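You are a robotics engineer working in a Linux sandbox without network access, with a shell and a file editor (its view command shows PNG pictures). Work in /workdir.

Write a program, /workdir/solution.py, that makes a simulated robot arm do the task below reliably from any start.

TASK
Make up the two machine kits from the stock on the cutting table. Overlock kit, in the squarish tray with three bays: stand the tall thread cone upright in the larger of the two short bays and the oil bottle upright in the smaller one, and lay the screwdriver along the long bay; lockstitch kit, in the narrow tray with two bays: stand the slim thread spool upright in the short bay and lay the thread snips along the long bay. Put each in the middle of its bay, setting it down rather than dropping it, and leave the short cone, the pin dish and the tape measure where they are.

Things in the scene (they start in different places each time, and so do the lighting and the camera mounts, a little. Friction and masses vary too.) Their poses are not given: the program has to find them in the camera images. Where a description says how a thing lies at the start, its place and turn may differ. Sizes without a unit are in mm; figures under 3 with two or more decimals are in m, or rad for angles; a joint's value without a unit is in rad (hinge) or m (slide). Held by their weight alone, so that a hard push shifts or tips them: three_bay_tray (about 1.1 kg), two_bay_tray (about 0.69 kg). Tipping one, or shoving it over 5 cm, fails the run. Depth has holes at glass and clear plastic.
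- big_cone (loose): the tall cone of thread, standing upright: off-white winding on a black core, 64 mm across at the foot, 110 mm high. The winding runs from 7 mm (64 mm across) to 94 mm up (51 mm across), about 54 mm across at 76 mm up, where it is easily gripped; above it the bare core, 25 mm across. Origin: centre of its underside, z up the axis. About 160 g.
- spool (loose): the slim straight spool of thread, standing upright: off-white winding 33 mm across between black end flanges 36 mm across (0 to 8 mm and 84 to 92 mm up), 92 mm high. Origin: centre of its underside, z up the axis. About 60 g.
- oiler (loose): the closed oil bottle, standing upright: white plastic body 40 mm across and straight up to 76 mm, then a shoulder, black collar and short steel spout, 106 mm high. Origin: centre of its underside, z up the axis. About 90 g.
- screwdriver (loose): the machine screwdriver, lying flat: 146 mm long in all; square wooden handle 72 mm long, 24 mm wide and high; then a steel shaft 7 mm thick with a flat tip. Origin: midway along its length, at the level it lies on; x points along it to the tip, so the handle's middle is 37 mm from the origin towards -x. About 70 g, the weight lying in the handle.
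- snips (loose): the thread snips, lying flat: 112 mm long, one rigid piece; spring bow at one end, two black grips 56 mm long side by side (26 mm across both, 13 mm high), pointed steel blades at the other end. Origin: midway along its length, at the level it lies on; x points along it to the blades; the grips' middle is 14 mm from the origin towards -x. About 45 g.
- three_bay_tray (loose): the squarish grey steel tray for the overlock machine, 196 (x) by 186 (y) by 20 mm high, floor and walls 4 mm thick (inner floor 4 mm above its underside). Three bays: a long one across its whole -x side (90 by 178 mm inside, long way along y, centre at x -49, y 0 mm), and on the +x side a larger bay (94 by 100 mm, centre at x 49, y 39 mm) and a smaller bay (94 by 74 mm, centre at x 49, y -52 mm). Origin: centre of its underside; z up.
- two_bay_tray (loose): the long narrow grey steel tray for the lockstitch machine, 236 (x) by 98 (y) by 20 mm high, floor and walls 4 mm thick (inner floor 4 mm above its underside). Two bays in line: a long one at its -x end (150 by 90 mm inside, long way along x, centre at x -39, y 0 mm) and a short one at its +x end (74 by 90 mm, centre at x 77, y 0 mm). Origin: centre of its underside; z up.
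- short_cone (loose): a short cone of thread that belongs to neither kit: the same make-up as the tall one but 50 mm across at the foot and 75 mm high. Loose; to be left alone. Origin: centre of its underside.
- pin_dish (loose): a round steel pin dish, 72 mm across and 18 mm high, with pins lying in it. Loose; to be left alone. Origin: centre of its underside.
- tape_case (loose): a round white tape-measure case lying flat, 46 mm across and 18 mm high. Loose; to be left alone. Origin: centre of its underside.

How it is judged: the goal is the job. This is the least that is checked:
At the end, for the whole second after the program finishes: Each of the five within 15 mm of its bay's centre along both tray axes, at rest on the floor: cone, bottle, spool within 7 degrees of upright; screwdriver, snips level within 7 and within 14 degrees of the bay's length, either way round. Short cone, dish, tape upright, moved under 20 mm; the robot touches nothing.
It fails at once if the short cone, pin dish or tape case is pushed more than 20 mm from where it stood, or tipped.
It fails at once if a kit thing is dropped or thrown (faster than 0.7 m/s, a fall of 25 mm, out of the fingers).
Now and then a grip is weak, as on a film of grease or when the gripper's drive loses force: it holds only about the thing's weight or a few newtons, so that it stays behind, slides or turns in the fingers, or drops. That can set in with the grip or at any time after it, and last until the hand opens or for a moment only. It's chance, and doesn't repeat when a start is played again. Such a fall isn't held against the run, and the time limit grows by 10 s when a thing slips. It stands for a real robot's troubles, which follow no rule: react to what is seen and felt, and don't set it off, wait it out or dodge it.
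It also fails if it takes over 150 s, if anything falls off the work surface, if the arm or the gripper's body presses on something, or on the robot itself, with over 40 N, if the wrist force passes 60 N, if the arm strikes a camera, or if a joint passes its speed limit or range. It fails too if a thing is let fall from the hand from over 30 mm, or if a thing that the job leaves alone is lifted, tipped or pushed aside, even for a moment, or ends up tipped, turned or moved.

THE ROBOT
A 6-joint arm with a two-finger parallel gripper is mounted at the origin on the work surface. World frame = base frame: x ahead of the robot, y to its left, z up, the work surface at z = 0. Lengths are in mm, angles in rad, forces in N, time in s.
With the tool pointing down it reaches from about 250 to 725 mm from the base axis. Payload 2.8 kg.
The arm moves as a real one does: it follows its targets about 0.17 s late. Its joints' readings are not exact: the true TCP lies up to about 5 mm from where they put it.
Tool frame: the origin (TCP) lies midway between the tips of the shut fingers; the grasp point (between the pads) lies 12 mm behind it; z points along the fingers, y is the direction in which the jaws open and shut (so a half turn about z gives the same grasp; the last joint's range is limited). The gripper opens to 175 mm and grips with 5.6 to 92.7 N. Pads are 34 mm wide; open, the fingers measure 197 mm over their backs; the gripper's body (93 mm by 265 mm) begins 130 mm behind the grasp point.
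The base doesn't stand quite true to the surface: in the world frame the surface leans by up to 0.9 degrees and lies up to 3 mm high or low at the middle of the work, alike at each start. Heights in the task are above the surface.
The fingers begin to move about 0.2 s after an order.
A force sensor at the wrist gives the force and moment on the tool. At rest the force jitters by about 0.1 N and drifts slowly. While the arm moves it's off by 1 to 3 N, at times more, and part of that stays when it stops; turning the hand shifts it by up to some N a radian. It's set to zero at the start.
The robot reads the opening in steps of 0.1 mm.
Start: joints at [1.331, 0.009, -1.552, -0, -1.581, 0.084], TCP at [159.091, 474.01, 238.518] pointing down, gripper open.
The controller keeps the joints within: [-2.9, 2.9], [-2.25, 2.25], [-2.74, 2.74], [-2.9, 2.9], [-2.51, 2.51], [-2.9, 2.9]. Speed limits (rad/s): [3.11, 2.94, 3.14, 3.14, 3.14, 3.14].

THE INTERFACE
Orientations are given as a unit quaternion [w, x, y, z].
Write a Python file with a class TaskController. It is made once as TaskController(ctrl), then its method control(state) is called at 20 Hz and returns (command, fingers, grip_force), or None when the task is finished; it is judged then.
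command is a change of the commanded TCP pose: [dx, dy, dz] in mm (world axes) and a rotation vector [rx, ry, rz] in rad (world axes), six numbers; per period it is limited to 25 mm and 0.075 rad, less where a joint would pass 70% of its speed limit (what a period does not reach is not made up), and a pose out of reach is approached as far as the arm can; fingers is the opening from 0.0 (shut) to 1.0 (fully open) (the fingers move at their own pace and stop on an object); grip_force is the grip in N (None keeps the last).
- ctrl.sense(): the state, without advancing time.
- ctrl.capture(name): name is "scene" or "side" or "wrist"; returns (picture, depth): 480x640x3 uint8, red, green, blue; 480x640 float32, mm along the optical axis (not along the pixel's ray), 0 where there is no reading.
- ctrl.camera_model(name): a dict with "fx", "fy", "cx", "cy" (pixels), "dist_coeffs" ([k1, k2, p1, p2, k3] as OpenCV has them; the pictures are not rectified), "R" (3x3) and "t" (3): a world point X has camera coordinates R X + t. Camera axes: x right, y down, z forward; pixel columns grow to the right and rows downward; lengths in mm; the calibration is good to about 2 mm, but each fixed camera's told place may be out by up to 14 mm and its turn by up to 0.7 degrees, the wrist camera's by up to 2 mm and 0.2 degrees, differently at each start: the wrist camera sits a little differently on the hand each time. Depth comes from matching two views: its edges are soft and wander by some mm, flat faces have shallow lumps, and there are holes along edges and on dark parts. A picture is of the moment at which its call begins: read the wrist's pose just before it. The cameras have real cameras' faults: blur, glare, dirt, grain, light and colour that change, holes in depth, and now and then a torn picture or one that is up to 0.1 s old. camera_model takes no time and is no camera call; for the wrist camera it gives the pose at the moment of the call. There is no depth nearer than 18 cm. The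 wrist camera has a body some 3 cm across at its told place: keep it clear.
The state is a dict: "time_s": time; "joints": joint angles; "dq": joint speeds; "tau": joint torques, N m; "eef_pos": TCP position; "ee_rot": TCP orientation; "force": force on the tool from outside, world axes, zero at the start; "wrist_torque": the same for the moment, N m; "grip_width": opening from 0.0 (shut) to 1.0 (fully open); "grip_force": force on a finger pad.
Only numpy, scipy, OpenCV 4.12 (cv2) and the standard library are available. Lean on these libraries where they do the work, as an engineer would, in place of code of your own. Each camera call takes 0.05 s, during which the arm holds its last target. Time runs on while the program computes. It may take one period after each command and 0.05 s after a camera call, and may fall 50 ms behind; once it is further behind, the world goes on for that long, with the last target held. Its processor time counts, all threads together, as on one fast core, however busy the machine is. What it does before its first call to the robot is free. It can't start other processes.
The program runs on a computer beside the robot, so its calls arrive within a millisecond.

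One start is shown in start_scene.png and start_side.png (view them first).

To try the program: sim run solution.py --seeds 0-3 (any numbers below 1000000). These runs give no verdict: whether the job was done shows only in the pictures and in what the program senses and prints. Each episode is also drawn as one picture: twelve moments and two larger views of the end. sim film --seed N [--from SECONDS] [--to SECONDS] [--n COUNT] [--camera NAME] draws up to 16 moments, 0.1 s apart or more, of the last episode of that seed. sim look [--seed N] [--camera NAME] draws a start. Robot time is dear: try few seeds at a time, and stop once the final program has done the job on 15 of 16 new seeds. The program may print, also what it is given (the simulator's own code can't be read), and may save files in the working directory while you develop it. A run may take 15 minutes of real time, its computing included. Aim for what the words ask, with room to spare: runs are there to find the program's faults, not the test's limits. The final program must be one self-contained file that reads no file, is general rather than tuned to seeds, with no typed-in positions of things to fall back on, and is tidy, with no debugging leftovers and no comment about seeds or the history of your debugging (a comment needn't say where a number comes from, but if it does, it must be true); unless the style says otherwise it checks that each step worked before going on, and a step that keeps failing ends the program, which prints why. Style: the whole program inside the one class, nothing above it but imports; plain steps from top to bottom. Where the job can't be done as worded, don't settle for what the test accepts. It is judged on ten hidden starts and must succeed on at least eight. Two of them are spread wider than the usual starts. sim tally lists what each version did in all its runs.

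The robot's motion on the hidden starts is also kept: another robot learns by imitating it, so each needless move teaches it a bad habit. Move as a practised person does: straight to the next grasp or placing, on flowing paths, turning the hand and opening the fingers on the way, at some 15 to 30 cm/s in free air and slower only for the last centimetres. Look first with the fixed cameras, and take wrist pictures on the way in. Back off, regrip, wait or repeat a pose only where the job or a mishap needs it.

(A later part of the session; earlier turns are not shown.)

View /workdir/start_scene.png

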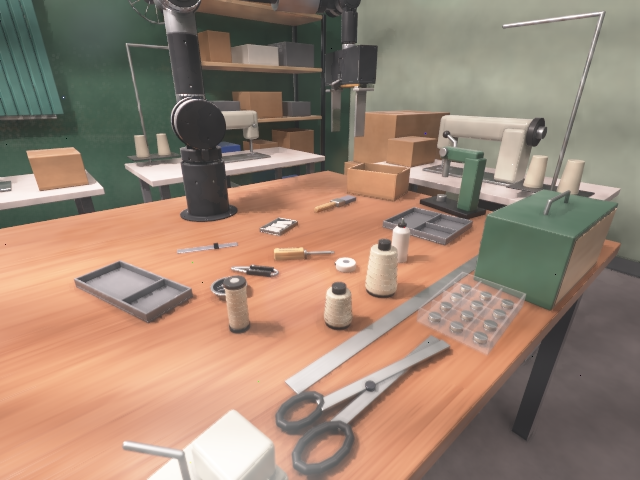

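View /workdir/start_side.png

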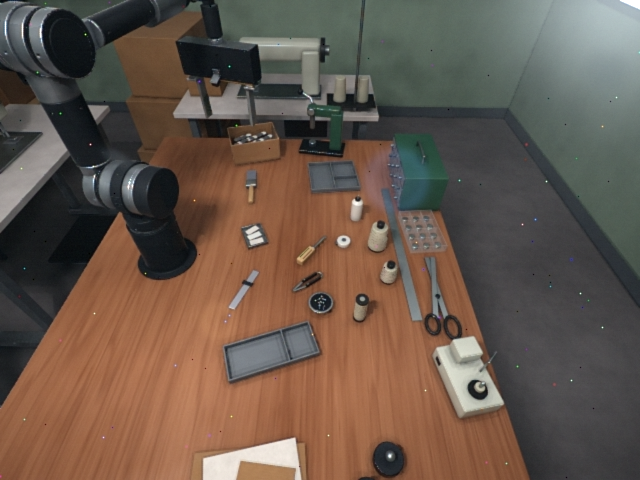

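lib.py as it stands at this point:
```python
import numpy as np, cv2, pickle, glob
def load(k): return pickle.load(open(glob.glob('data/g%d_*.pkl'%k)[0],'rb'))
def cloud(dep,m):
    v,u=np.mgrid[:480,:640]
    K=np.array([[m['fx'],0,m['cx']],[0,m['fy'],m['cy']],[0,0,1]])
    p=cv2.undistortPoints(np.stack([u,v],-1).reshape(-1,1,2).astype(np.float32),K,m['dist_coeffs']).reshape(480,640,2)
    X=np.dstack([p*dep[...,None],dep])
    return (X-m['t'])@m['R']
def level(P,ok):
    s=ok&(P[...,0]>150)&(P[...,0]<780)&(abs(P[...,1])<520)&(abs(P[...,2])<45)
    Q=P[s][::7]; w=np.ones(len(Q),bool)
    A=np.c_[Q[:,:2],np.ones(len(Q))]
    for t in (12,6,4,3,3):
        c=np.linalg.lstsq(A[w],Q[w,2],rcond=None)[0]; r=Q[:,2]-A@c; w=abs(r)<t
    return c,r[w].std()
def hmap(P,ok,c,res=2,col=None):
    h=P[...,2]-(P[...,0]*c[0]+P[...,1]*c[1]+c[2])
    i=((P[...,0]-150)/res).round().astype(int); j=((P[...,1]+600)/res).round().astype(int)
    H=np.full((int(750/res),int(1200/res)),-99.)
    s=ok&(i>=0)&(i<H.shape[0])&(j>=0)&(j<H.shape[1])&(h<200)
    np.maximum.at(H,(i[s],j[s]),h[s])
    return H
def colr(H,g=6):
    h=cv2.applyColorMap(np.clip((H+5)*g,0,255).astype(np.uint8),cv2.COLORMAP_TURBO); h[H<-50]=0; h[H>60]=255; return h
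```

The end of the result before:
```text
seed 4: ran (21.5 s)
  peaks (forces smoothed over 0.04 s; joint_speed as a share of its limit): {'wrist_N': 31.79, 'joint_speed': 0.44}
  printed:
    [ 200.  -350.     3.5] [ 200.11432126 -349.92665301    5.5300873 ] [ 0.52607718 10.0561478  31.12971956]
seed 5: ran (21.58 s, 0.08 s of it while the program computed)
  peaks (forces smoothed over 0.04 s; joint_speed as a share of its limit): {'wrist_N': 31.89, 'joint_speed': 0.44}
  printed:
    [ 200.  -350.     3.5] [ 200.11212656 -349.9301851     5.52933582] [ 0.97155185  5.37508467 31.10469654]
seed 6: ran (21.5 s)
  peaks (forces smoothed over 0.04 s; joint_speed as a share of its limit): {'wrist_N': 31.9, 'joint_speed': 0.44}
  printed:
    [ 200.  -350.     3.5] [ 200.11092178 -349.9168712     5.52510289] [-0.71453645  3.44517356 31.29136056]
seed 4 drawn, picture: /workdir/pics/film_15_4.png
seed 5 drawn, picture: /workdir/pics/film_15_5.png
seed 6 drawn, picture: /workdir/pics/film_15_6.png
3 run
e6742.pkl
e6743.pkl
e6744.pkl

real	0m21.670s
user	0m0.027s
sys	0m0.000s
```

```bash
cd /workdir; cat > v3.py <<'E'
from lib import *
from scipy.spatial.transform import Rotation as Ro
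np.set_printoptions(precision=2,suppress=True,linewidth=180)
fs=sorted(glob.glob('ex/e*.pkl'))
for fi,f in enumerate(fs):
    log,fr=pickle.load(open(f,'rb'))
    ims=[]
    for i,(n,m,st,im,dep) in enumerate(fr):
        if n!='wrist': continue
        P=cloud(dep,m); ok=dep>0
        try: c,sd=level(P,ok)
        except: continue
        p=st['eef_pos']
        print(i,round(st['time_s'],2),p,'tilt',np.degrees(c[:2]),'z at tcp',(c@[p[0],p[1],1]).round(1),sd.round(2))
        h=P[...,2]-(P[...,0]*c[0]+P[...,1]*c[1]+c[2]); h[~ok]=-99
        hh=cv2.applyColorMap(np.clip(np.sqrt(np.clip(h+4,0,200))*22,0,255).astype(np.uint8),cv2.COLORMAP_TURBO); hh[~ok]=0
        ims.append(np.hstack([im[:370,:,::-1],hh[:370]]))
    cv2.imwrite('pics/w%d.png'%fi,np.vstack([ims[i] for i in (7,12,13,16)]))
    if fi==0:
        for st,p,q,ff in log[:50:2]+log[-66:]: print(round(st['time_s'],2),p,st['eef_pos'],st['force'],round(st['grip_width']*175,1),ff)
        n,m,st,im,dep=fr[2]; R=Ro.from_quat(st['ee_rot'],scalar_first=True).as_matrix()
        print(R.T@(-m['R'].T@m['t']-st['eef_pos']), m['R']@R)
E
python3 v3.py
```

View /workdir/pics/w0.png

View /workdir/pics/w1.png

View /workdir/pics/film_15_6.png

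```text
2 0.1 [159.03 473.96 238.26] tilt [-0.35 -1.6 ] z at tcp -10.1 1.25
3 0.4 [170.11 468.12 236.95] tilt [-0.33 -1.66] z at tcp -10.1 1.29
4 0.75 [219.62 439.99 228.55] tilt [-0.36 -2.07] z at tcp -9.3 1.38
5 1.1 [292.   399.48 218.68] tilt [-0.61 -1.33] z at tcp -8.5 1.41
6 1.45 [370.78 352.66 203.16] tilt [-0.81 -1.08] z at tcp -8.2 1.2
7 1.8 [442.31 311.55 190.87] tilt [-0.96 -1.  ] z at tcp -8.0 1.17
8 2.15 [489.15 285.96 182.27] tilt [-1.04 -0.96] z at tcp -7.9 1.17
9 2.65 [499.67 280.54 180.58] tilt [-1.06 -0.95] z at tcp -7.9 1.17
10 2.9 [501.73 277.77 180.34] tilt [-1.07 -0.95] z at tcp -7.9 1.19
11 3.2 [510.1  246.05 176.07] tilt [-1.09 -0.87] z at tcp -7.4 1.18
12 3.5 [526.63 188.92 170.7 ] tilt [-1.22 -0.72] z at tcp -6.5 1.27
13 3.8 [546.54 120.83 165.53] tilt [-1.12 -0.62] z at tcp -5.7 1.18
14 4.1 [562.81  56.18 157.22] tilt [-0.84 -0.65] z at tcp -5.3 0.88
15 4.4 [576.05  12.63 152.11] tilt [-0.76 -0.65] z at tcp -4.9 0.83
16 4.9 [580.02   0.59 150.47] tilt [-0.76 -0.64] z at tcp -4.8 0.83
17 5.3 [574.47  -0.16 149.18] tilt [-0.77 -0.65] z at tcp -4.7 0.82
18 5.75 [541.63  -2.39 149.77] tilt [-0.74 -0.7 ] z at tcp -4.4 0.88
19 6.2 [502.    -2.39 150.23] tilt [-0.75 -0.77] z at tcp -4.0 0.89
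20 6.95 [480.39  -0.7  150.18] tilt [-0.79 -0.82] z at tcp -3.8 0.87
21 7.25 [480.25  -4.36 150.3 ] tilt [-0.79 -0.82] z at tcp -3.8 0.88
22 7.6 [482.5  -49.33 150.71] tilt [-0.78 -0.77] z at tcp -3.1 0.86
23 7.95 [ 487.74 -124.06  150.91] tilt [-0.76 -0.68] z at tcp -2.1 0.84
24 8.3 [ 494.76 -209.54  151.07] tilt [-0.76 -0.64] z at tcp -1.0 0.85
25 8.65 [ 498.82 -283.85  150.88] tilt [-0.77 -0.57] z at tcp 0.1 0.89
26 9.35 [ 500.43 -329.43  150.59] tilt [-0.88 -0.57] z at tcp 1.0 1.04
27 15.25 [ 200.41 -349.8   100.2 ] tilt [-0.42 -0.35] z at tcp 3.3 0.77
28 16.65 [ 200.32 -350.17   18.74] tilt [-0.44 -0.35] z at tcp 3.6 0.7
29 20.15 [ 200.11 -349.87   60.25] tilt [-0.46 -0.33] z at tcp 3.4 0.74
0.0 [166.96 469.43 236.88] [159.02 473.95 238.24] [0. 0. 0.] 175.0 0.45
0.25 [176.31 464.11 235.28] [159.53 473.81 238.28] [-1.52  0.66  0.3 ] 175.0 0.45
0.35 [188.74 457.04 233.16] [165.47 470.76 237.82] [-0.85  0.57  0.35] 175.0 0.45
0.5 [212.3  443.64 229.14] [180.7  461.83 234.99] [ 0.11  0.33 -0.15] 147.6 0.45
0.6 [230.73 433.16 225.99] [193.46 454.83 232.88] [-0.6   0.74  0.27] 122.7 0.45
0.7 [250.89 421.69 222.55] [210.48 445.15 230.05] [-0.66  0.27  0.15] 97.4 0.45
0.85 [283.53 403.13 216.97] [237.75 429.57 225.49] [ 0.25  0.99 -0.2 ] 79.6 0.45
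0.95 [306.33 390.16 213.08] [256.66 419.21 222.83] [-0.64  1.25 -1.36] 78.9 0.45
1.05 [329.51 376.97 209.12] [280.17 406.19 220.4 ] [0.35 1.64 0.85] 78.8 0.45
1.2 [364.17 357.26 203.2 ] [313.48 385.82 213.67] [ 0.4   0.21 -0.63] 78.8 0.45
1.3 [386.63 344.48 199.36] [333.86 373.49 209.36] [-1.23  1.94  0.12] 78.8 0.45
1.4 [408.13 332.25 195.69] [358.77 359.59 205.27] [ 0.62  0.62 -0.85] 78.8 0.45
1.55 [437.75 315.41 190.63] [392.26 340.05 199.22] [ 0.59  0.24 -0.7 ] 78.8 0.45
1.65 [455.17 305.5  187.66] [411.75 328.97 196.13] [-0.99  0.59  0.39] 78.8 0.45
1.75 [470.28 296.9  185.08] [432.83 317.13 192.66] [ 1.03  0.19 -0.18] 78.8 0.45
1.9 [487.79 286.94 182.09] [458.44 302.04 187.76] [1.08 1.11 0.06] 78.8 0.45
2.0 [495.46 282.58 180.78] [471.79 295.02 185.71] [0.02 1.12 0.73] 78.8 0.45
2.1 [499.48 280.3  180.09] [484.41 288.64 183.44] [0.26 0.99 0.42] 78.8 0.45
2.25 [500. 280. 180.] [495.49 282.31 180.72] [ 0.51  1.23 -0.32] 78.8 0.45
2.35 [500. 280. 180.] [498.2  280.88 180.31] [0.43 1.37 0.04] 78.8 0.45
2.45 [500. 280. 180.] [499.17 280.62 180.49] [-0.05  1.39  0.29] 78.8 0.45
2.55 [500. 280. 180.] [499.49 280.62 180.62] [-0.27  1.71 -0.  ] 78.8 0.45
2.65 [500.71 277.5  179.73] [499.67 280.54 180.58] [-0.31  1.77  0.19] 78.8 0.45
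2.8 [502.74 270.4  178.97] [500.   280.15 180.45] [-0.63  2.18  0.3 ] 78.8 0.45
2.9 [507.9  252.36 177.04] [501.73 277.77 180.34] [-0.23  2.71  1.29] 78.8 0.45
16.85 [ 200. -350.   16.] [ 200.25 -350.06   18.19] [1.38 3.23 0.33] 52.5 0.3
16.9 [ 200.  -350.    15.5] [ 200.24 -350.04   17.83] [1.2  3.1  0.32] 52.5 0.3
16.95 [ 200. -350.   15.] [ 200.2  -349.99   17.37] [1.19 3.17 0.35] 52.5 0.3
17.0 [ 200.  -350.    14.5] [ 200.16 -349.94   16.87] [1.1  3.14 0.31] 52.5 0.3
17.05 [ 200. -350.   14.] [ 200.14 -349.9    16.35] [1.41 3.4  0.3 ] 52.5 0.3
17.1 [ 200.  -350.    13.5] [ 200.12 -349.88   15.85] [1.22 3.24 0.23] 52.5 0.3
17.15 [ 200. -350.   13.] [ 200.12 -349.89   15.36] [1.14 3.19 0.26] 52.5 0.3
17.2 [ 200.  -350.    12.5] [ 200.11 -349.88   14.85] [1.32 3.06 0.44] 52.5 0.3
17.25 [ 200. -350.   12.] [ 200.12 -349.88   14.36] [1.51 2.81 0.17] 52.5 0.3
17.3 [ 200.  -350.    11.5] [ 200.13 -349.88   13.87] [1.21 3.26 0.21] 52.5 0.3
17.35 [ 200. -350.   11.] [ 200.12 -349.87   13.37] [1.41 3.34 0.34] 52.5 0.3
17.4 [ 200.  -350.    10.5] [ 200.13 -349.88   12.88] [1.67 3.11 0.22] 52.5 0.3
17.45 [ 200. -350.   10.] [ 200.12 -349.88   12.37] [1.62 3.19 0.07] 52.5 0.3
17.5 [ 200.  -350.     9.5] [ 200.12 -349.89   11.88] [1.76 3.33 0.27] 52.5 0.3
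17.55 [ 200. -350.    9.] [ 200.13 -349.89   11.38] [1.56 3.37 0.2 ] 52.5 0.3
17.6 [ 200.  -350.     8.5] [ 200.12 -349.89   10.88] [1.58 3.26 0.29] 52.5 0.3
17.65 [ 200. -350.    8.] [ 200.12 -349.88   10.38] [1.65 3.2  0.26] 52.5 0.3
17.7 [ 200.  -350.     7.5] [ 200.13 -349.88    9.88] [1.71 3.44 0.18] 52.5 0.3
17.75 [ 200. -350.    7.] [ 200.13 -349.89    9.39] [1.76 3.13 0.19] 52.5 0.3
17.8 [ 200.  -350.     6.5] [ 200.13 -349.89    8.89] [1.53 3.23 0.35] 52.5 0.3
17.85 [ 200. -350.    6.] [ 200.13 -349.9     8.39] [1.36 3.27 0.33] 52.5 0.3
17.9 [ 200.  -350.     5.5] [ 200.13 -349.9     7.89] [1.38 3.47 0.1 ] 52.5 0.3
17.95 [ 200. -350.    5.] [ 200.12 -349.89    7.39] [1.51 3.31 0.23] 52.5 0.3
18.0 [ 200.  -350.     4.5] [ 200.11 -349.9     6.88] [1.41 3.27 0.03] 52.5 0.3
18.05 [ 200. -350.    4.] [ 200.12 -349.89    6.38] [1.32 2.89 0.49] 52.5 0.3
18.1 [ 200.  -350.     3.5] [ 200.12 -349.89    5.88] [1.52 2.88 0.25] 52.5 0.3
18.15 [ 200.  -350.     3.5] [ 200.12 -349.9     5.58] [ 1.64  6.71 17.02] 52.5 0.3
18.2 [ 200.  -350.     3.5] [ 200.12 -349.91    5.56] [ 1.73  7.41 23.77] 52.5 0.3
18.25 [ 200.  -350.     3.5] [ 200.12 -349.93    5.55] [ 1.12  8.45 25.89] 52.5 0.3
18.3 [ 200.  -350.     3.5] [ 200.13 -349.93    5.55] [ 0.82  9.13 28.55] 52.5 0.3
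18.35 [ 200.  -350.     3.5] [ 200.12 -349.92    5.53] [ 0.8   9.59 30.04] 52.5 0.3
18.4 [ 200.  -350.     3.5] [ 200.12 -349.92    5.53] [ 0.63  9.83 30.6 ] 52.5 0.3
18.45 [ 200.  -350.     3.5] [ 200.13 -349.94    5.54] [ 0.44 10.   30.83] 52.5 0.3
18.5 [ 200.  -350.     3.5] [ 200.13 -349.93    5.54] [ 0.46 10.03 31.08] 52.5 0.3
18.55 [ 200.   -350.      4.61] [ 200.11 -349.93    5.53] [ 0.53 10.06 31.13] 52.4 0.3
18.6 [ 200.   -350.      7.69] [ 200.12 -349.93    5.52] [ 0.48 10.11 31.12] 52.4 0.3
18.65 [ 200.   -350.     12.33] [ 200.11 -349.93    5.54] [ 0.48 10.01 31.27] 52.4 0.3
18.7 [ 200.   -350.     18.15] [ 200.12 -349.94    5.54] [ 0.39 10.08 31.15] 52.4 0.3
18.75 [ 200.   -350.     24.75] [ 200.13 -349.91    5.66] [1.74 2.36 3.54] 52.5 0.3
18.8 [ 200.   -350.     31.75] [ 199.56 -349.08    6.53] [ 1.58  2.9  -1.81] 52.5 0.3
18.85 [ 200.   -350.     38.75] [ 198.66 -347.84    9.41] [ 1.11  3.5  -2.64] 52.5 0.3
18.9 [ 200.   -350.     45.35] [ 198.45 -347.56   14.59] [ 0.8   2.95 -0.98] 52.5 0.3
18.95 [ 200.   -350.     51.17] [ 198.9  -348.18   21.36] [ 1.59  2.92 -0.8 ] 52.5 0.3
19.0 [ 200.   -350.     55.81] [ 199.53 -349.06   28.83] [1.43 3.08 0.45] 52.5 0.3
19.05 [ 200.   -350.     58.89] [ 200.07 -349.8    36.25] [1.47 3.23 0.15] 52.5 0.3
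19.1 [ 200. -350.   60.] [ 200.41 -350.29   43.08] [1.75 3.04 0.47] 52.5 0.3
19.15 [ 200. -350.   60.] [ 200.63 -350.59   48.95] [1.89 3.17 0.92] 52.5 0
19.2 [ 200. -350.   60.] [ 200.74 -350.74   53.52] [1.31 2.74 1.  ] 52.5 0
19.25 [ 200. -350.   60.] [ 200.75 -350.76   56.6 ] [1.2  3.13 0.97] 52.5 0
19.3 [ 200. -350.   60.] [ 200.62 -350.57   58.29] [1.83 2.84 0.55] 52.5 0
19.35 [ 200. -350.   60.] [ 200.4  -350.27   59.05] [1.35 3.22 0.58] 52.5 0
19.4 [ 200. -350.   60.] [ 200.17 -349.94   59.32] [1.22 3.12 0.24] 47.1 0
19.45 [ 200. -350.   60.] [ 200.01 -349.71   59.41] [ 1.13  3.22 -0.04] 36.9 0
19.5 [ 200. -350.   60.] [ 199.93 -349.61   59.49] [1.39 3.16 0.09] 25.0 0
19.55 [ 200. -350.   60.] [ 199.91 -349.58   59.58] [1.44 3.3  0.04] 12.8 0
19.6 [ 200. -350.   60.] [ 199.92 -349.59   59.66] [1.39 3.26 0.09] 4.5 0
19.65 [ 200. -350.   60.] [ 199.95 -349.63   59.76] [1.45 3.37 0.01] 1.5 0
19.7 [ 200. -350.   60.] [ 200.   -349.69   59.9 ] [1.42 3.06 0.01] 0.5 0
19.75 [ 200. -350.   60.] [ 200.03 -349.75   60.01] [1.35 3.31 0.05] 0.4 0
19.8 [ 200. -350.   60.] [ 200.06 -349.78   60.09] [1.25 3.35 0.05] 0.4 0
19.85 [ 200. -350.   60.] [ 200.07 -349.82   60.14] [1.28 3.18 0.05] 0.4 0
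19.9 [ 200. -350.   60.] [ 200.09 -349.84   60.18] [1.27 3.38 0.17] 0.4 0
19.95 [ 200. -350.   60.] [ 200.1  -349.86   60.22] [1.26 3.45 0.08] 0.4 0
20.0 [ 200. -350.   60.] [ 200.11 -349.85   60.22] [1.27 3.4  0.06] 0.4 0
20.05 [ 200. -350.   60.] [ 200.12 -349.86   60.23] [ 1.35  3.36 -0.04] 0.4 0
20.1 [ 200. -350.   60.] [ 200.11 -349.86   60.23] [ 1.31  3.41 -0.08] 0.4 0
[  73.83   -3.31 -242.94] [[ 0.    1.    0.  ]
 [-0.98  0.   -0.21]
 [-0.21 -0.    0.98]]
2 0.1 [159.04 473.96 238.26] tilt [-0.58 -1.13] z at tcp -7.7 0.91
3 0.4 [170.12 468.13 236.95] tilt [-0.6  -1.15] z at tcp -7.7 0.91
4 0.75 [219.64 439.98 228.53] tilt [-0.62 -1.13] z at tcp -7.5 0.94
5 1.1 [292.   399.48 218.68] tilt [-0.47 -1.03] z at tcp -7.4 1.1
6 1.45 [370.79 352.65 203.16] tilt [-0.35 -0.82] z at tcp -7.0 1.22
7 1.8 [442.31 311.54 190.87] tilt [-0.54 -0.83] z at tcp -6.9 1.04
8 2.15 [489.14 285.96 182.28] tilt [-0.58 -0.82] z at tcp -6.8 1.02
9 2.65 [499.67 280.55 180.58] tilt [-0.56 -0.81] z at tcp -6.8 1.05
10 2.9 [501.73 277.77 180.34] tilt [-0.54 -0.79] z at tcp -6.9 1.03
11 3.2 [510.1  246.03 176.07] tilt [-0.6  -0.79] z at tcp -6.3 1.02
12 3.5 [526.62 188.96 170.7 ] tilt [-0.61 -0.69] z at tcp -5.5 1.06
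13 3.8 [546.51 120.87 165.52] tilt [-0.54 -0.47] z at tcp -4.5 1.28
14 4.1 [562.79  56.22 157.2 ] tilt [-0.68 -0.68] z at tcp -3.9 0.89
15 4.4 [576.04  12.67 152.08] tilt [-0.72 -0.69] z at tcp -3.4 0.84
16 4.9 [580.01   0.64 150.46] tilt [-0.72 -0.69] z at tcp -3.3 0.84
17 5.3 [574.45  -0.11 149.16] tilt [-0.72 -0.7 ] z at tcp -3.2 0.85
18 5.75 [541.61  -2.32 149.74] tilt [-0.68 -0.72] z at tcp -2.9 0.89
19 6.2 [501.99  -2.32 150.22] tilt [-0.69 -0.74] z at tcp -2.5 0.88
20 6.95 [480.37  -0.64 150.17] tilt [-0.73 -0.78] z at tcp -2.3 0.87
21 7.25 [480.24  -4.3  150.29] tilt [-0.73 -0.78] z at tcp -2.3 0.88
22 7.6 [482.5  -49.56 150.73] tilt [-0.72 -0.74] z at tcp -1.6 0.86
23 7.95 [ 487.69 -124.27  150.93] tilt [-0.72 -0.73] z at tcp -0.6 0.88
24 8.3 [ 494.69 -209.76  151.09] tilt [-1. -1.] z at tcp 1.4 1.33
25 8.65 [ 498.71 -284.06  150.89] tilt [-0.93 -0.66] z at tcp 2.2 1.32
26 9.35 [ 500.32 -329.65  150.62] tilt [-0.96 -0.56] z at tcp 3.0 1.46
27 15.25 [ 200.4  -349.79  100.18] tilt [-0.42 -0.42] z at tcp 4.6 0.76
28 16.65 [ 200.32 -350.17   18.74] tilt [-0.42 -0.43] z at tcp 4.8 0.7
29 20.15 [ 200.12 -349.86   60.24] tilt [-0.43 -0.42] z at tcp 4.7 0.74
2 0.1 [159.04 473.97 238.27] tilt [-0.63 -1.2 ] z at tcp -6.5 0.93
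3 0.4 [170.11 468.12 236.94] tilt [-0.58 -1.25] z at tcp -6.7 0.97
4 0.75 [219.62 439.98 228.54] tilt [-0.41 -1.2 ] z at tcp -6.5 1.25
5 1.1 [292.   399.48 218.67] tilt [-0.11 -0.9 ] z at tcp -5.9 1.42
6 1.45 [370.77 352.67 203.15] tilt [-0.26 -0.66] z at tcp -5.2 1.44
7 1.8 [442.31 311.55 190.86] tilt [-0.44 -0.59] z at tcp -5.0 1.41
8 2.15 [489.14 285.97 182.27] tilt [-0.52 -0.55] z at tcp -5.0 1.42
9 2.65 [499.66 280.55 180.56] tilt [-0.55 -0.55] z at tcp -4.9 1.44
10 2.9 [501.73 277.78 180.34] tilt [-0.56 -0.55] z at tcp -4.9 1.44
11 3.2 [510.1  246.05 176.08] tilt [-0.56 -0.48] z at tcp -4.5 1.45
12 3.5 [526.61 188.98 170.69] tilt [-0.65 -0.26] z at tcp -3.4 1.42
13 3.8 [546.53 120.85 165.52] tilt [-0.89 -0.41] z at tcp -2.8 1.31
14 4.1 [562.8   56.23 157.22] tilt [-0.87 -0.62] z at tcp -2.3 0.91
15 4.4 [576.03  12.68 152.09] tilt [-0.9  -0.72] z at tcp -1.7 0.94
16 4.9 [580.     0.64 150.45] tilt [-0.94 -0.73] z at tcp -1.5 0.99
17 5.3 [574.45  -0.1  149.16] tilt [-0.93 -0.74] z at tcp -1.5 0.95
18 5.75 [541.61  -2.33 149.75] tilt [-0.78 -0.72] z at tcp -1.3 0.89
19 6.2 [501.98  -2.33 150.22] tilt [-0.79 -0.77] z at tcp -1.0 0.89
20 6.95 [480.37  -0.64 150.17] tilt [-0.81 -0.83] z at tcp -0.9 0.87
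21 7.25 [480.24  -4.3  150.29] tilt [-0.81 -0.83] z at tcp -0.8 0.87
22 7.6 [482.5  -49.56 150.74] tilt [-0.81 -0.77] z at tcp -0.2 0.87
23 7.95 [ 487.69 -124.28  150.94] tilt [-0.93 -0.94] z at tcp 1.3 1.07
24 8.3 [ 494.67 -209.76  151.09] tilt [-0.8  -0.59] z at tcp 2.1 0.93
25 8.65 [ 498.71 -284.05  150.9 ] tilt [-0.67 -0.42] z at tcp 3.0 0.92
26 9.35 [ 500.31 -329.65  150.62] tilt [-0.68 -0.35] z at tcp 3.7 0.97
27 15.25 [ 200.4  -349.78  100.19] tilt [-0.43 -0.33] z at tcp 6.3 0.76
28 16.65 [ 200.32 -350.17   18.74] tilt [-0.43 -0.33] z at tcp 6.5 0.69
29 20.15 [ 200.11 -349.86   60.24] tilt [-0.45 -0.31] z at tcp 6.4 0.74
```

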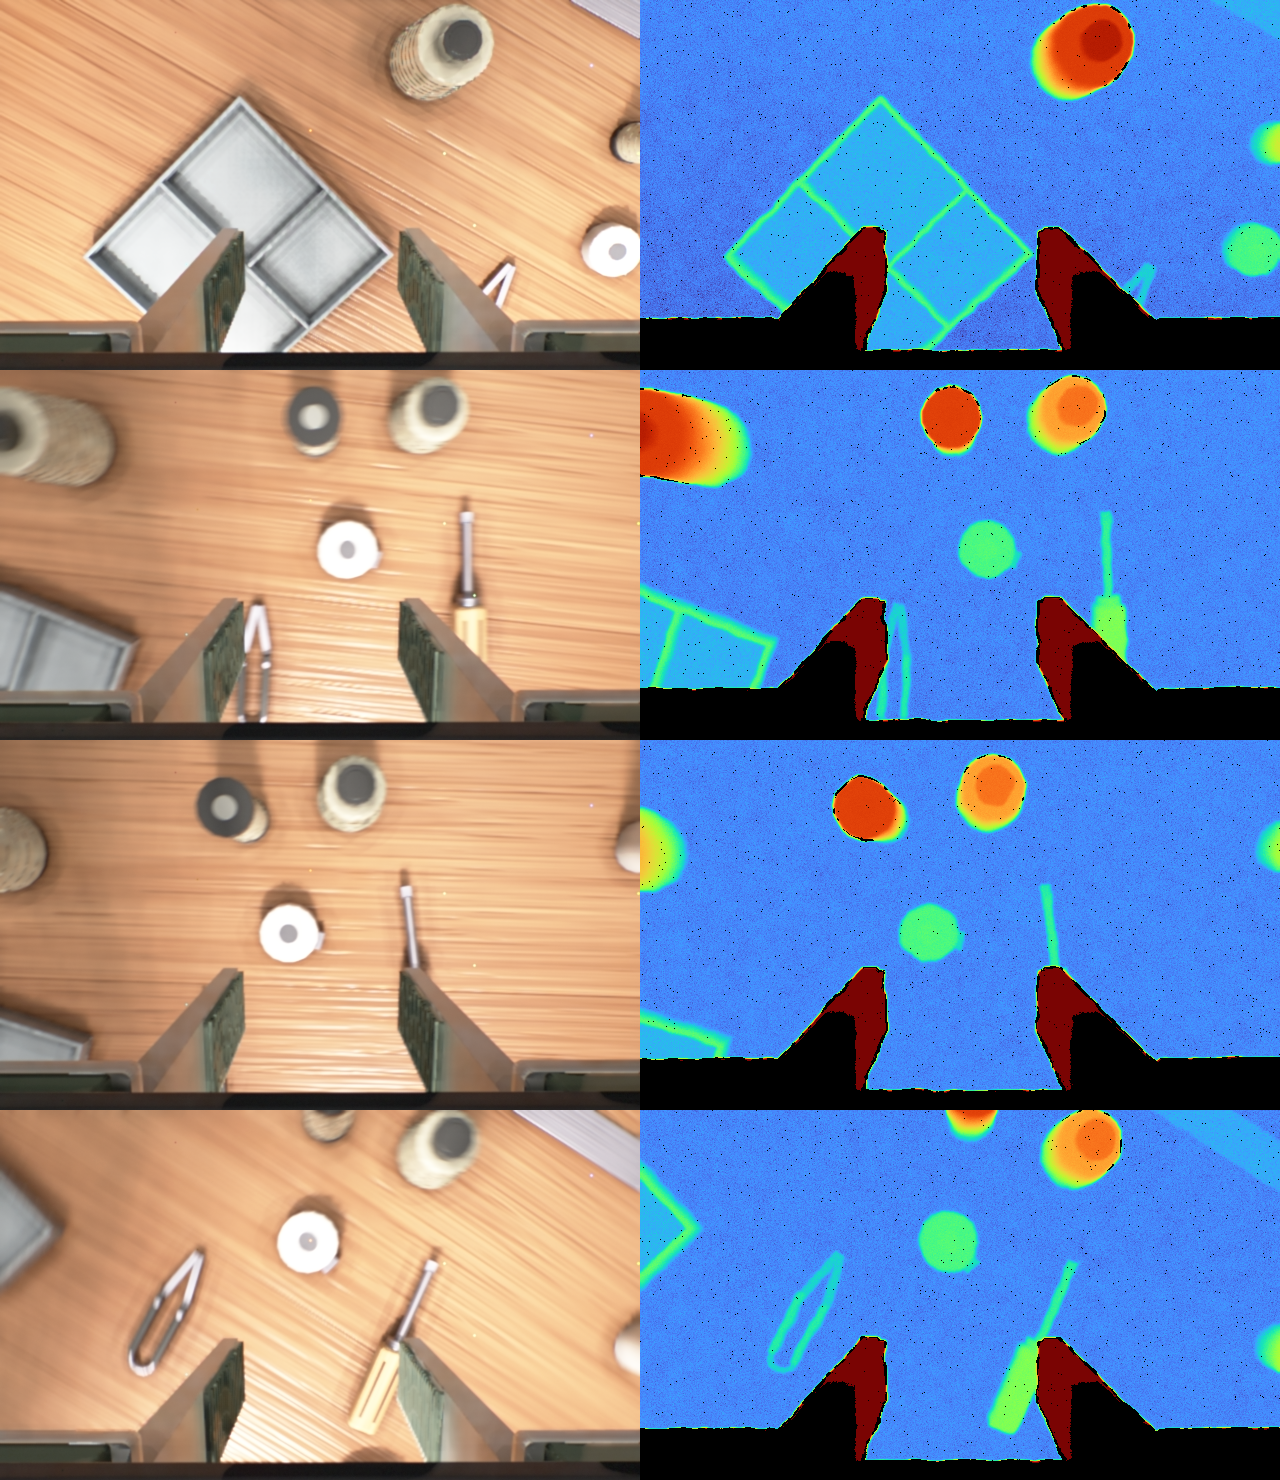

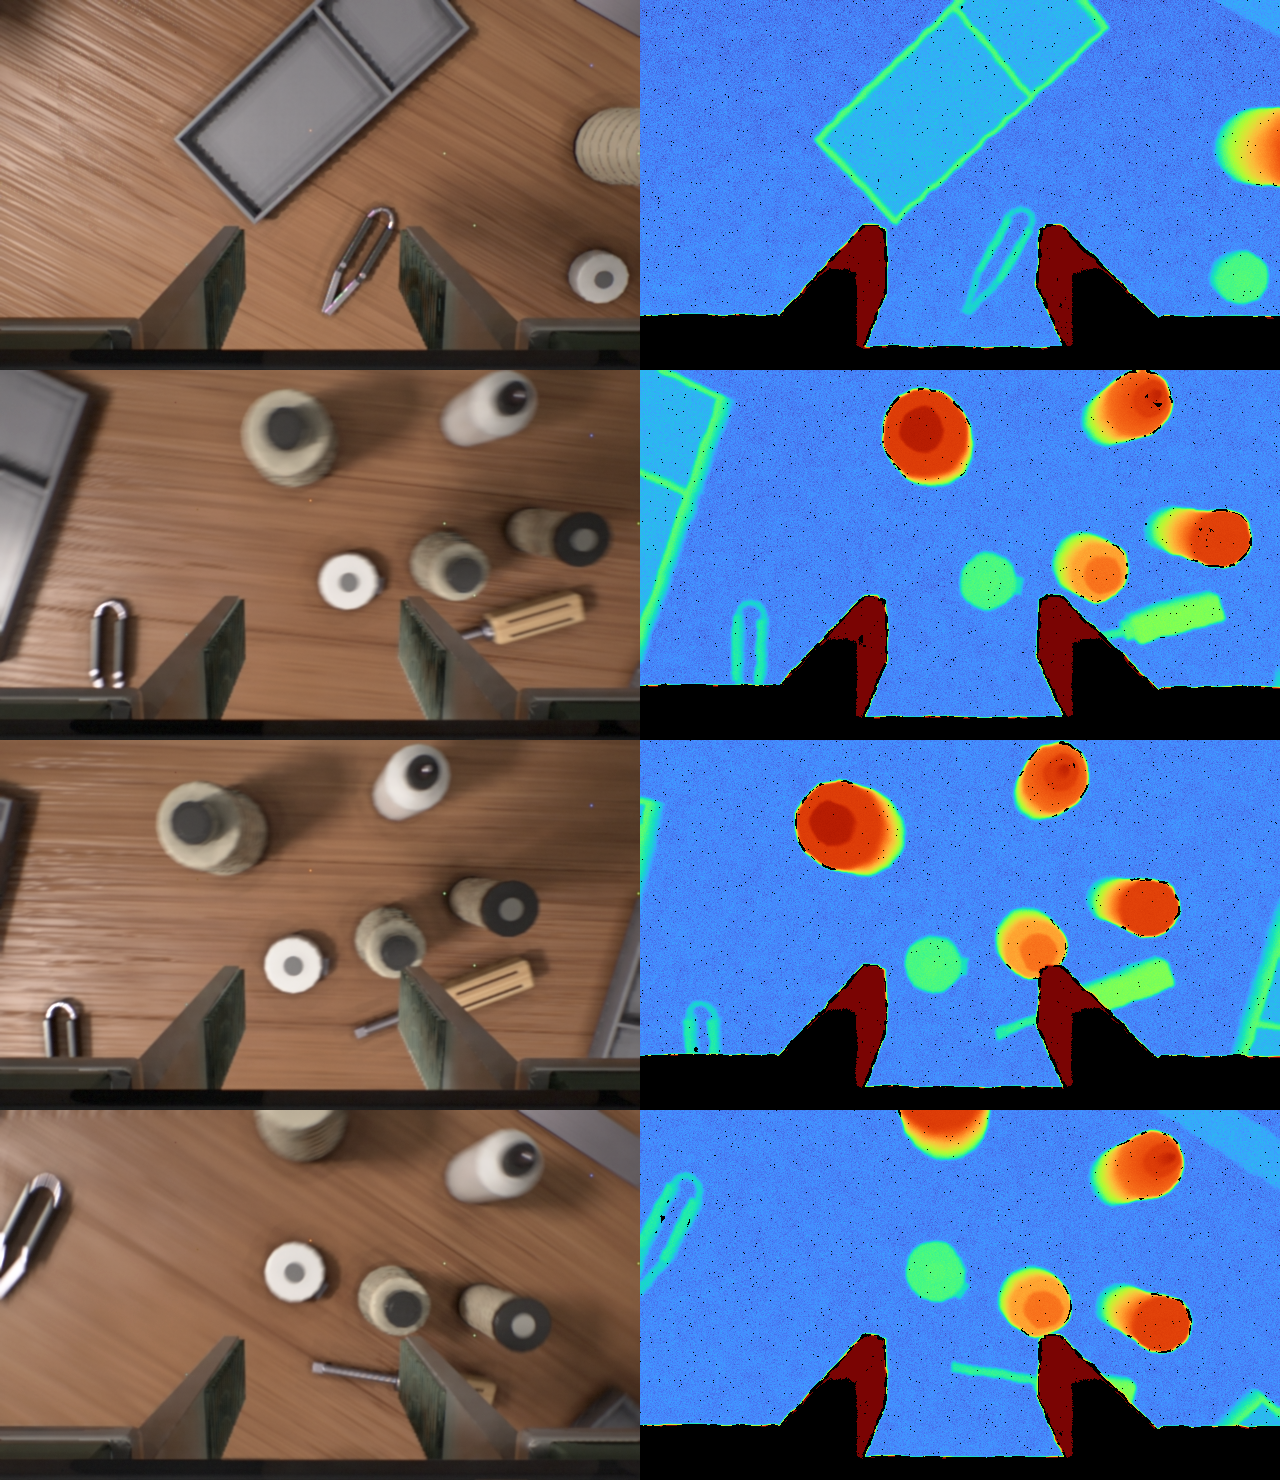

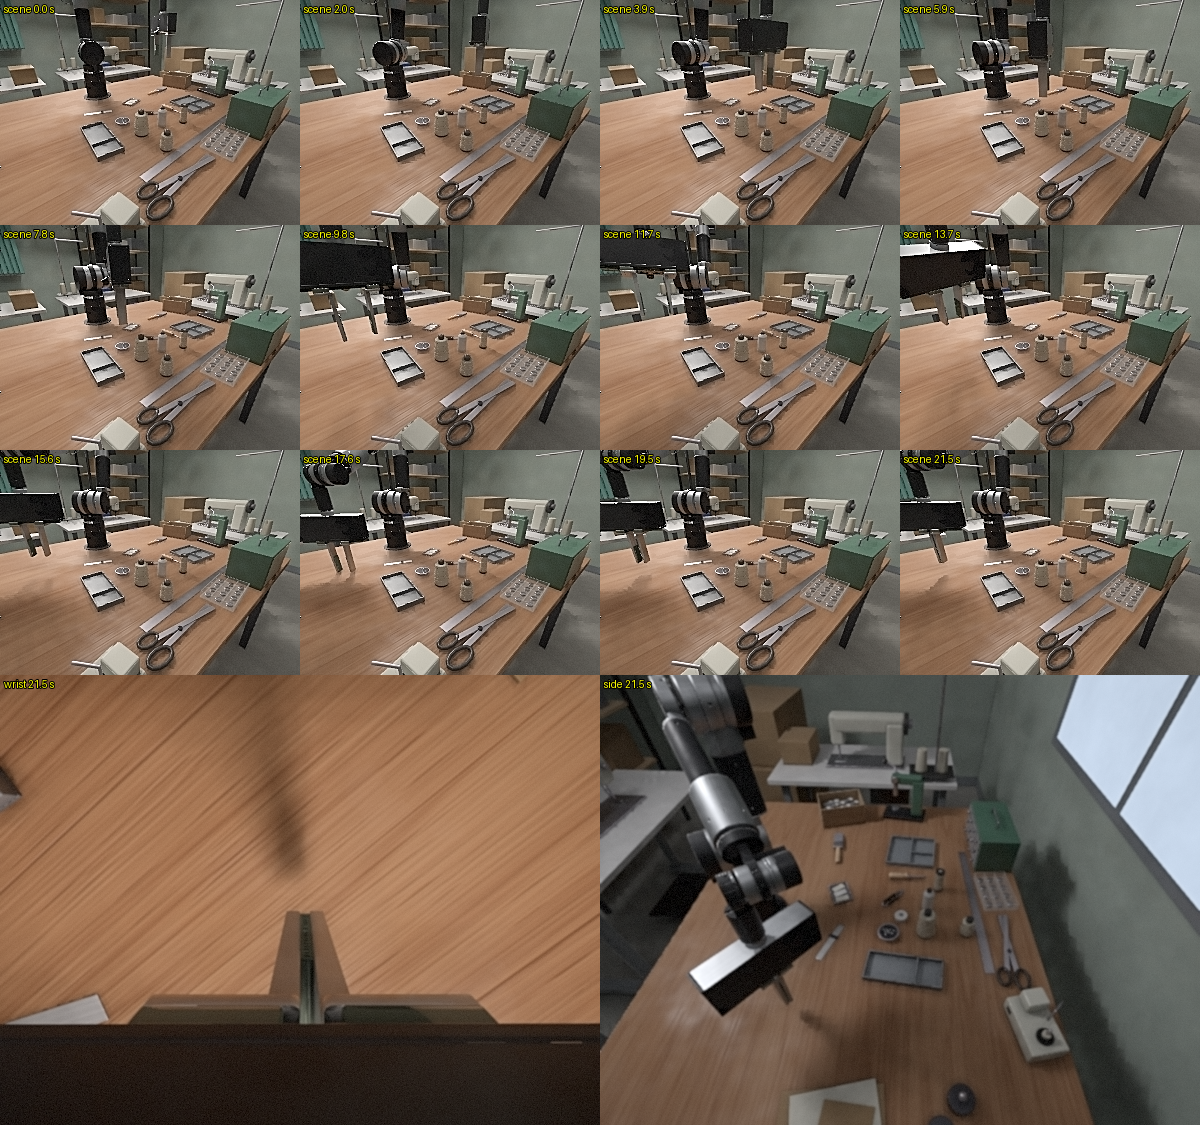

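```bash
cd /workdir; cat > kin.py <<'E'
from lib import *
from scipy.spatial.transform import Rotation as Ro
from scipy.optimize import least_squares
np.set_printoptions(precision=3,suppress=True,linewidth=180)
log,fr=pickle.load(open(sorted(glob.glob('ex/e*.pkl'))[0],'rb'))
Q=np.array([l[0]['joints'] for l in log])[::3];P=np.array([l[0]['eef_pos'] for l in log])[::3];R=Ro.from_quat([l[0]['ee_rot'] for l in log],scalar_first=True)[::3]
print(Q.min(0),Q.max(0))
import itertools
def rots(s):
    Rs=[];r=Ro.identity(len(Q))
    for i,a in enumerate('zyyzyz'):
        r=r*Ro.from_euler(a,s[i]*Q[:,i]); Rs.append(r)
    return Rs
best=[]
for s in itertools.product([1,-1],repeat=6):
    d=rots(s)[-1].inv()*R; best.append(((d*d.mean().inv()).magnitude().mean(),s,d.mean().as_rotvec()))
best.sort(key=lambda x:x[0]); print(best[:4])
s=best[0][1]; Rs=rots(s)
A=np.concatenate([np.tile(np.eye(3),(len(Q),1,1))]+[r.as_matrix() for r in Rs],2).reshape(-1,21)
for use in ([2,3,4,6,8,9,11,13,15,17,18,19,20],[2,8,11,20]):
    x=np.linalg.lstsq(A[:,use],P.ravel(),rcond=1e-5)[0]; print(dict(zip(use,x.round(2))),np.abs(A[:,use]@x-P.ravel()).max())
# finger geometry
for i in (2,9,28):
    n,m,st,im,dep=fr[i]; Rt=Ro.from_quat(st['ee_rot'],scalar_first=True).as_matrix()
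    L=((cloud(dep,m)-st['eef_pos'])@Rt)[dep>0]; L=L[(L[:,2]<3)&(abs(L[:,0])<30)&(L[:,1]>0)&(L[:,1]<120)]
    print(st['grip_width']*87.5)
    for z in range(-80,5,10):
        s_=L[(L[:,2]>z)&(L[:,2]<z+10)]
        if len(s_)>10: print(z,np.percentile(s_[:,0],[1,99]),np.percentile(s_[:,1],[1,99]))
# close-up of snips and screwdriver
n,m,st,im,dep=fr[18]
Pw=cloud(dep,m); c,_=level(Pw,dep>0); h=Pw[...,2]-Pw[...,:2]@c[:2]-c[2]
a=cv2.resize(im[120:340,100:460,::-1],None,fx=3,fy=3); b=cv2.resize(cv2.applyColorMap(np.clip(h*10,0,255).astype(np.uint8),cv2.COLORMAP_TURBO)[120:340,100:460],None,fx=3,fy=3)
cv2.imwrite('pics/a.png',np.vstack([a,b]))
print(h[200,135:190].round())
E
python3 kin.py
```

View /workdir/pics/a.png

```text
[-0.948 -0.795 -2.396 -0.304 -1.913 -1.413] [ 1.331  0.505 -1.208  0.128 -0.859  0.084]
[(np.float64(2.074806160050476e-16), (1, 1, -1, 1, -1, 1), array([ 0.   , -0.   ,  3.142])), (np.float64(0.09960181184727053), (1, 1, -1, -1, -1, 1), array([-0.048,  0.02 , -3.119])), (np.float64(0.2195930798145234), (1, -1, 1, 1, 1, 1), array([-0.008,  0.029,  3.141])), (np.float64(0.22086913920358436), (1, -1, 1, -1, 1, 1), array([-0.053,  0.049,  3.135]))]
{2: np.float64(289.03), 3: np.float64(0.0), 4: np.float64(8.68), 6: np.float64(-0.0), 8: np.float64(351.39), 9: np.float64(-0.0), 11: np.float64(495.29), 13: np.float64(-50.44), 15: np.float64(0.0), 17: np.float64(203.45), 18: np.float64(-0.0), 19: np.float64(0.0), 20: np.float64(203.45)} 1.4779288903810084e-12
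{2: np.float64(299.08), 8: np.float64(371.13), 11: np.float64(495.03), 20: np.float64(436.05)} 41.98533333569668
87.47799245455585
-80 [-11.784  17.575] [85.209 96.188]
-70 [-13.994  17.674] [ 85.585 101.173]
-60 [-15.985  17.586] [ 85.56  101.581]
-50 [-18.309  17.921] [85.555 98.198]
-40 [-19.582  17.788] [85.417 98.859]
-30 [-17.439  17.67 ] [ 85.646 103.864]
-20 [-19.417  17.654] [85.621 99.529]
-10 [-23.226  17.414] [ 85.88  106.289]
0 [-24.657  15.861] [ 87.604 104.617]
39.3855036012347
-80 [-11.937  17.621] [37.577 47.129]
-70 [-13.291  18.013] [37.661 59.594]
-60 [-18.146  18.009] [37.609 63.114]
-50 [-16.988  17.751] [37.409 60.365]
-40 [-17.012  17.708] [37.69  75.334]
-30 [-19.425  17.516] [37.841 83.638]
-20 [-19.069  17.212] [37.997 48.559]
-10 [-25.813  16.996] [38.123 72.776]
0 [-22.421  11.993] [39.098 77.518]
26.25700240082314
-80 [-12.242  17.529] [ 6.887 36.068]
-70 [-15.795  17.519] [22.79  38.843]
-60 [-17.634  17.813] [24.799 41.046]
-50 [-20.632  17.713] [24.734 41.306]
-40 [-26.857  17.808] [24.624 54.289]
-30 [-22.2    17.721] [ 24.502 102.04 ]
-20 [-25.094  17.612] [ 24.351 101.655]
-10 [-29.122  17.588] [ 24.343 118.263]
0 [-27.191  17.122] [24.559 71.781]
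[ 0.  0. -2.  1.  1.  0.  0. -1.  0.  0.  0.  3.  6. 10. 12. 11. 15. 13. 13. 12. 12. 11.  6.  5.  2.  1. -0.  0.  1.  0.  2. -1. -0.  0.  2. -1.  1.  0.  0.  2.  1.  3.  4.  8.
 11. 13. 13. 13. 14. 13. 12.  9.  7.  4.  0.]
```

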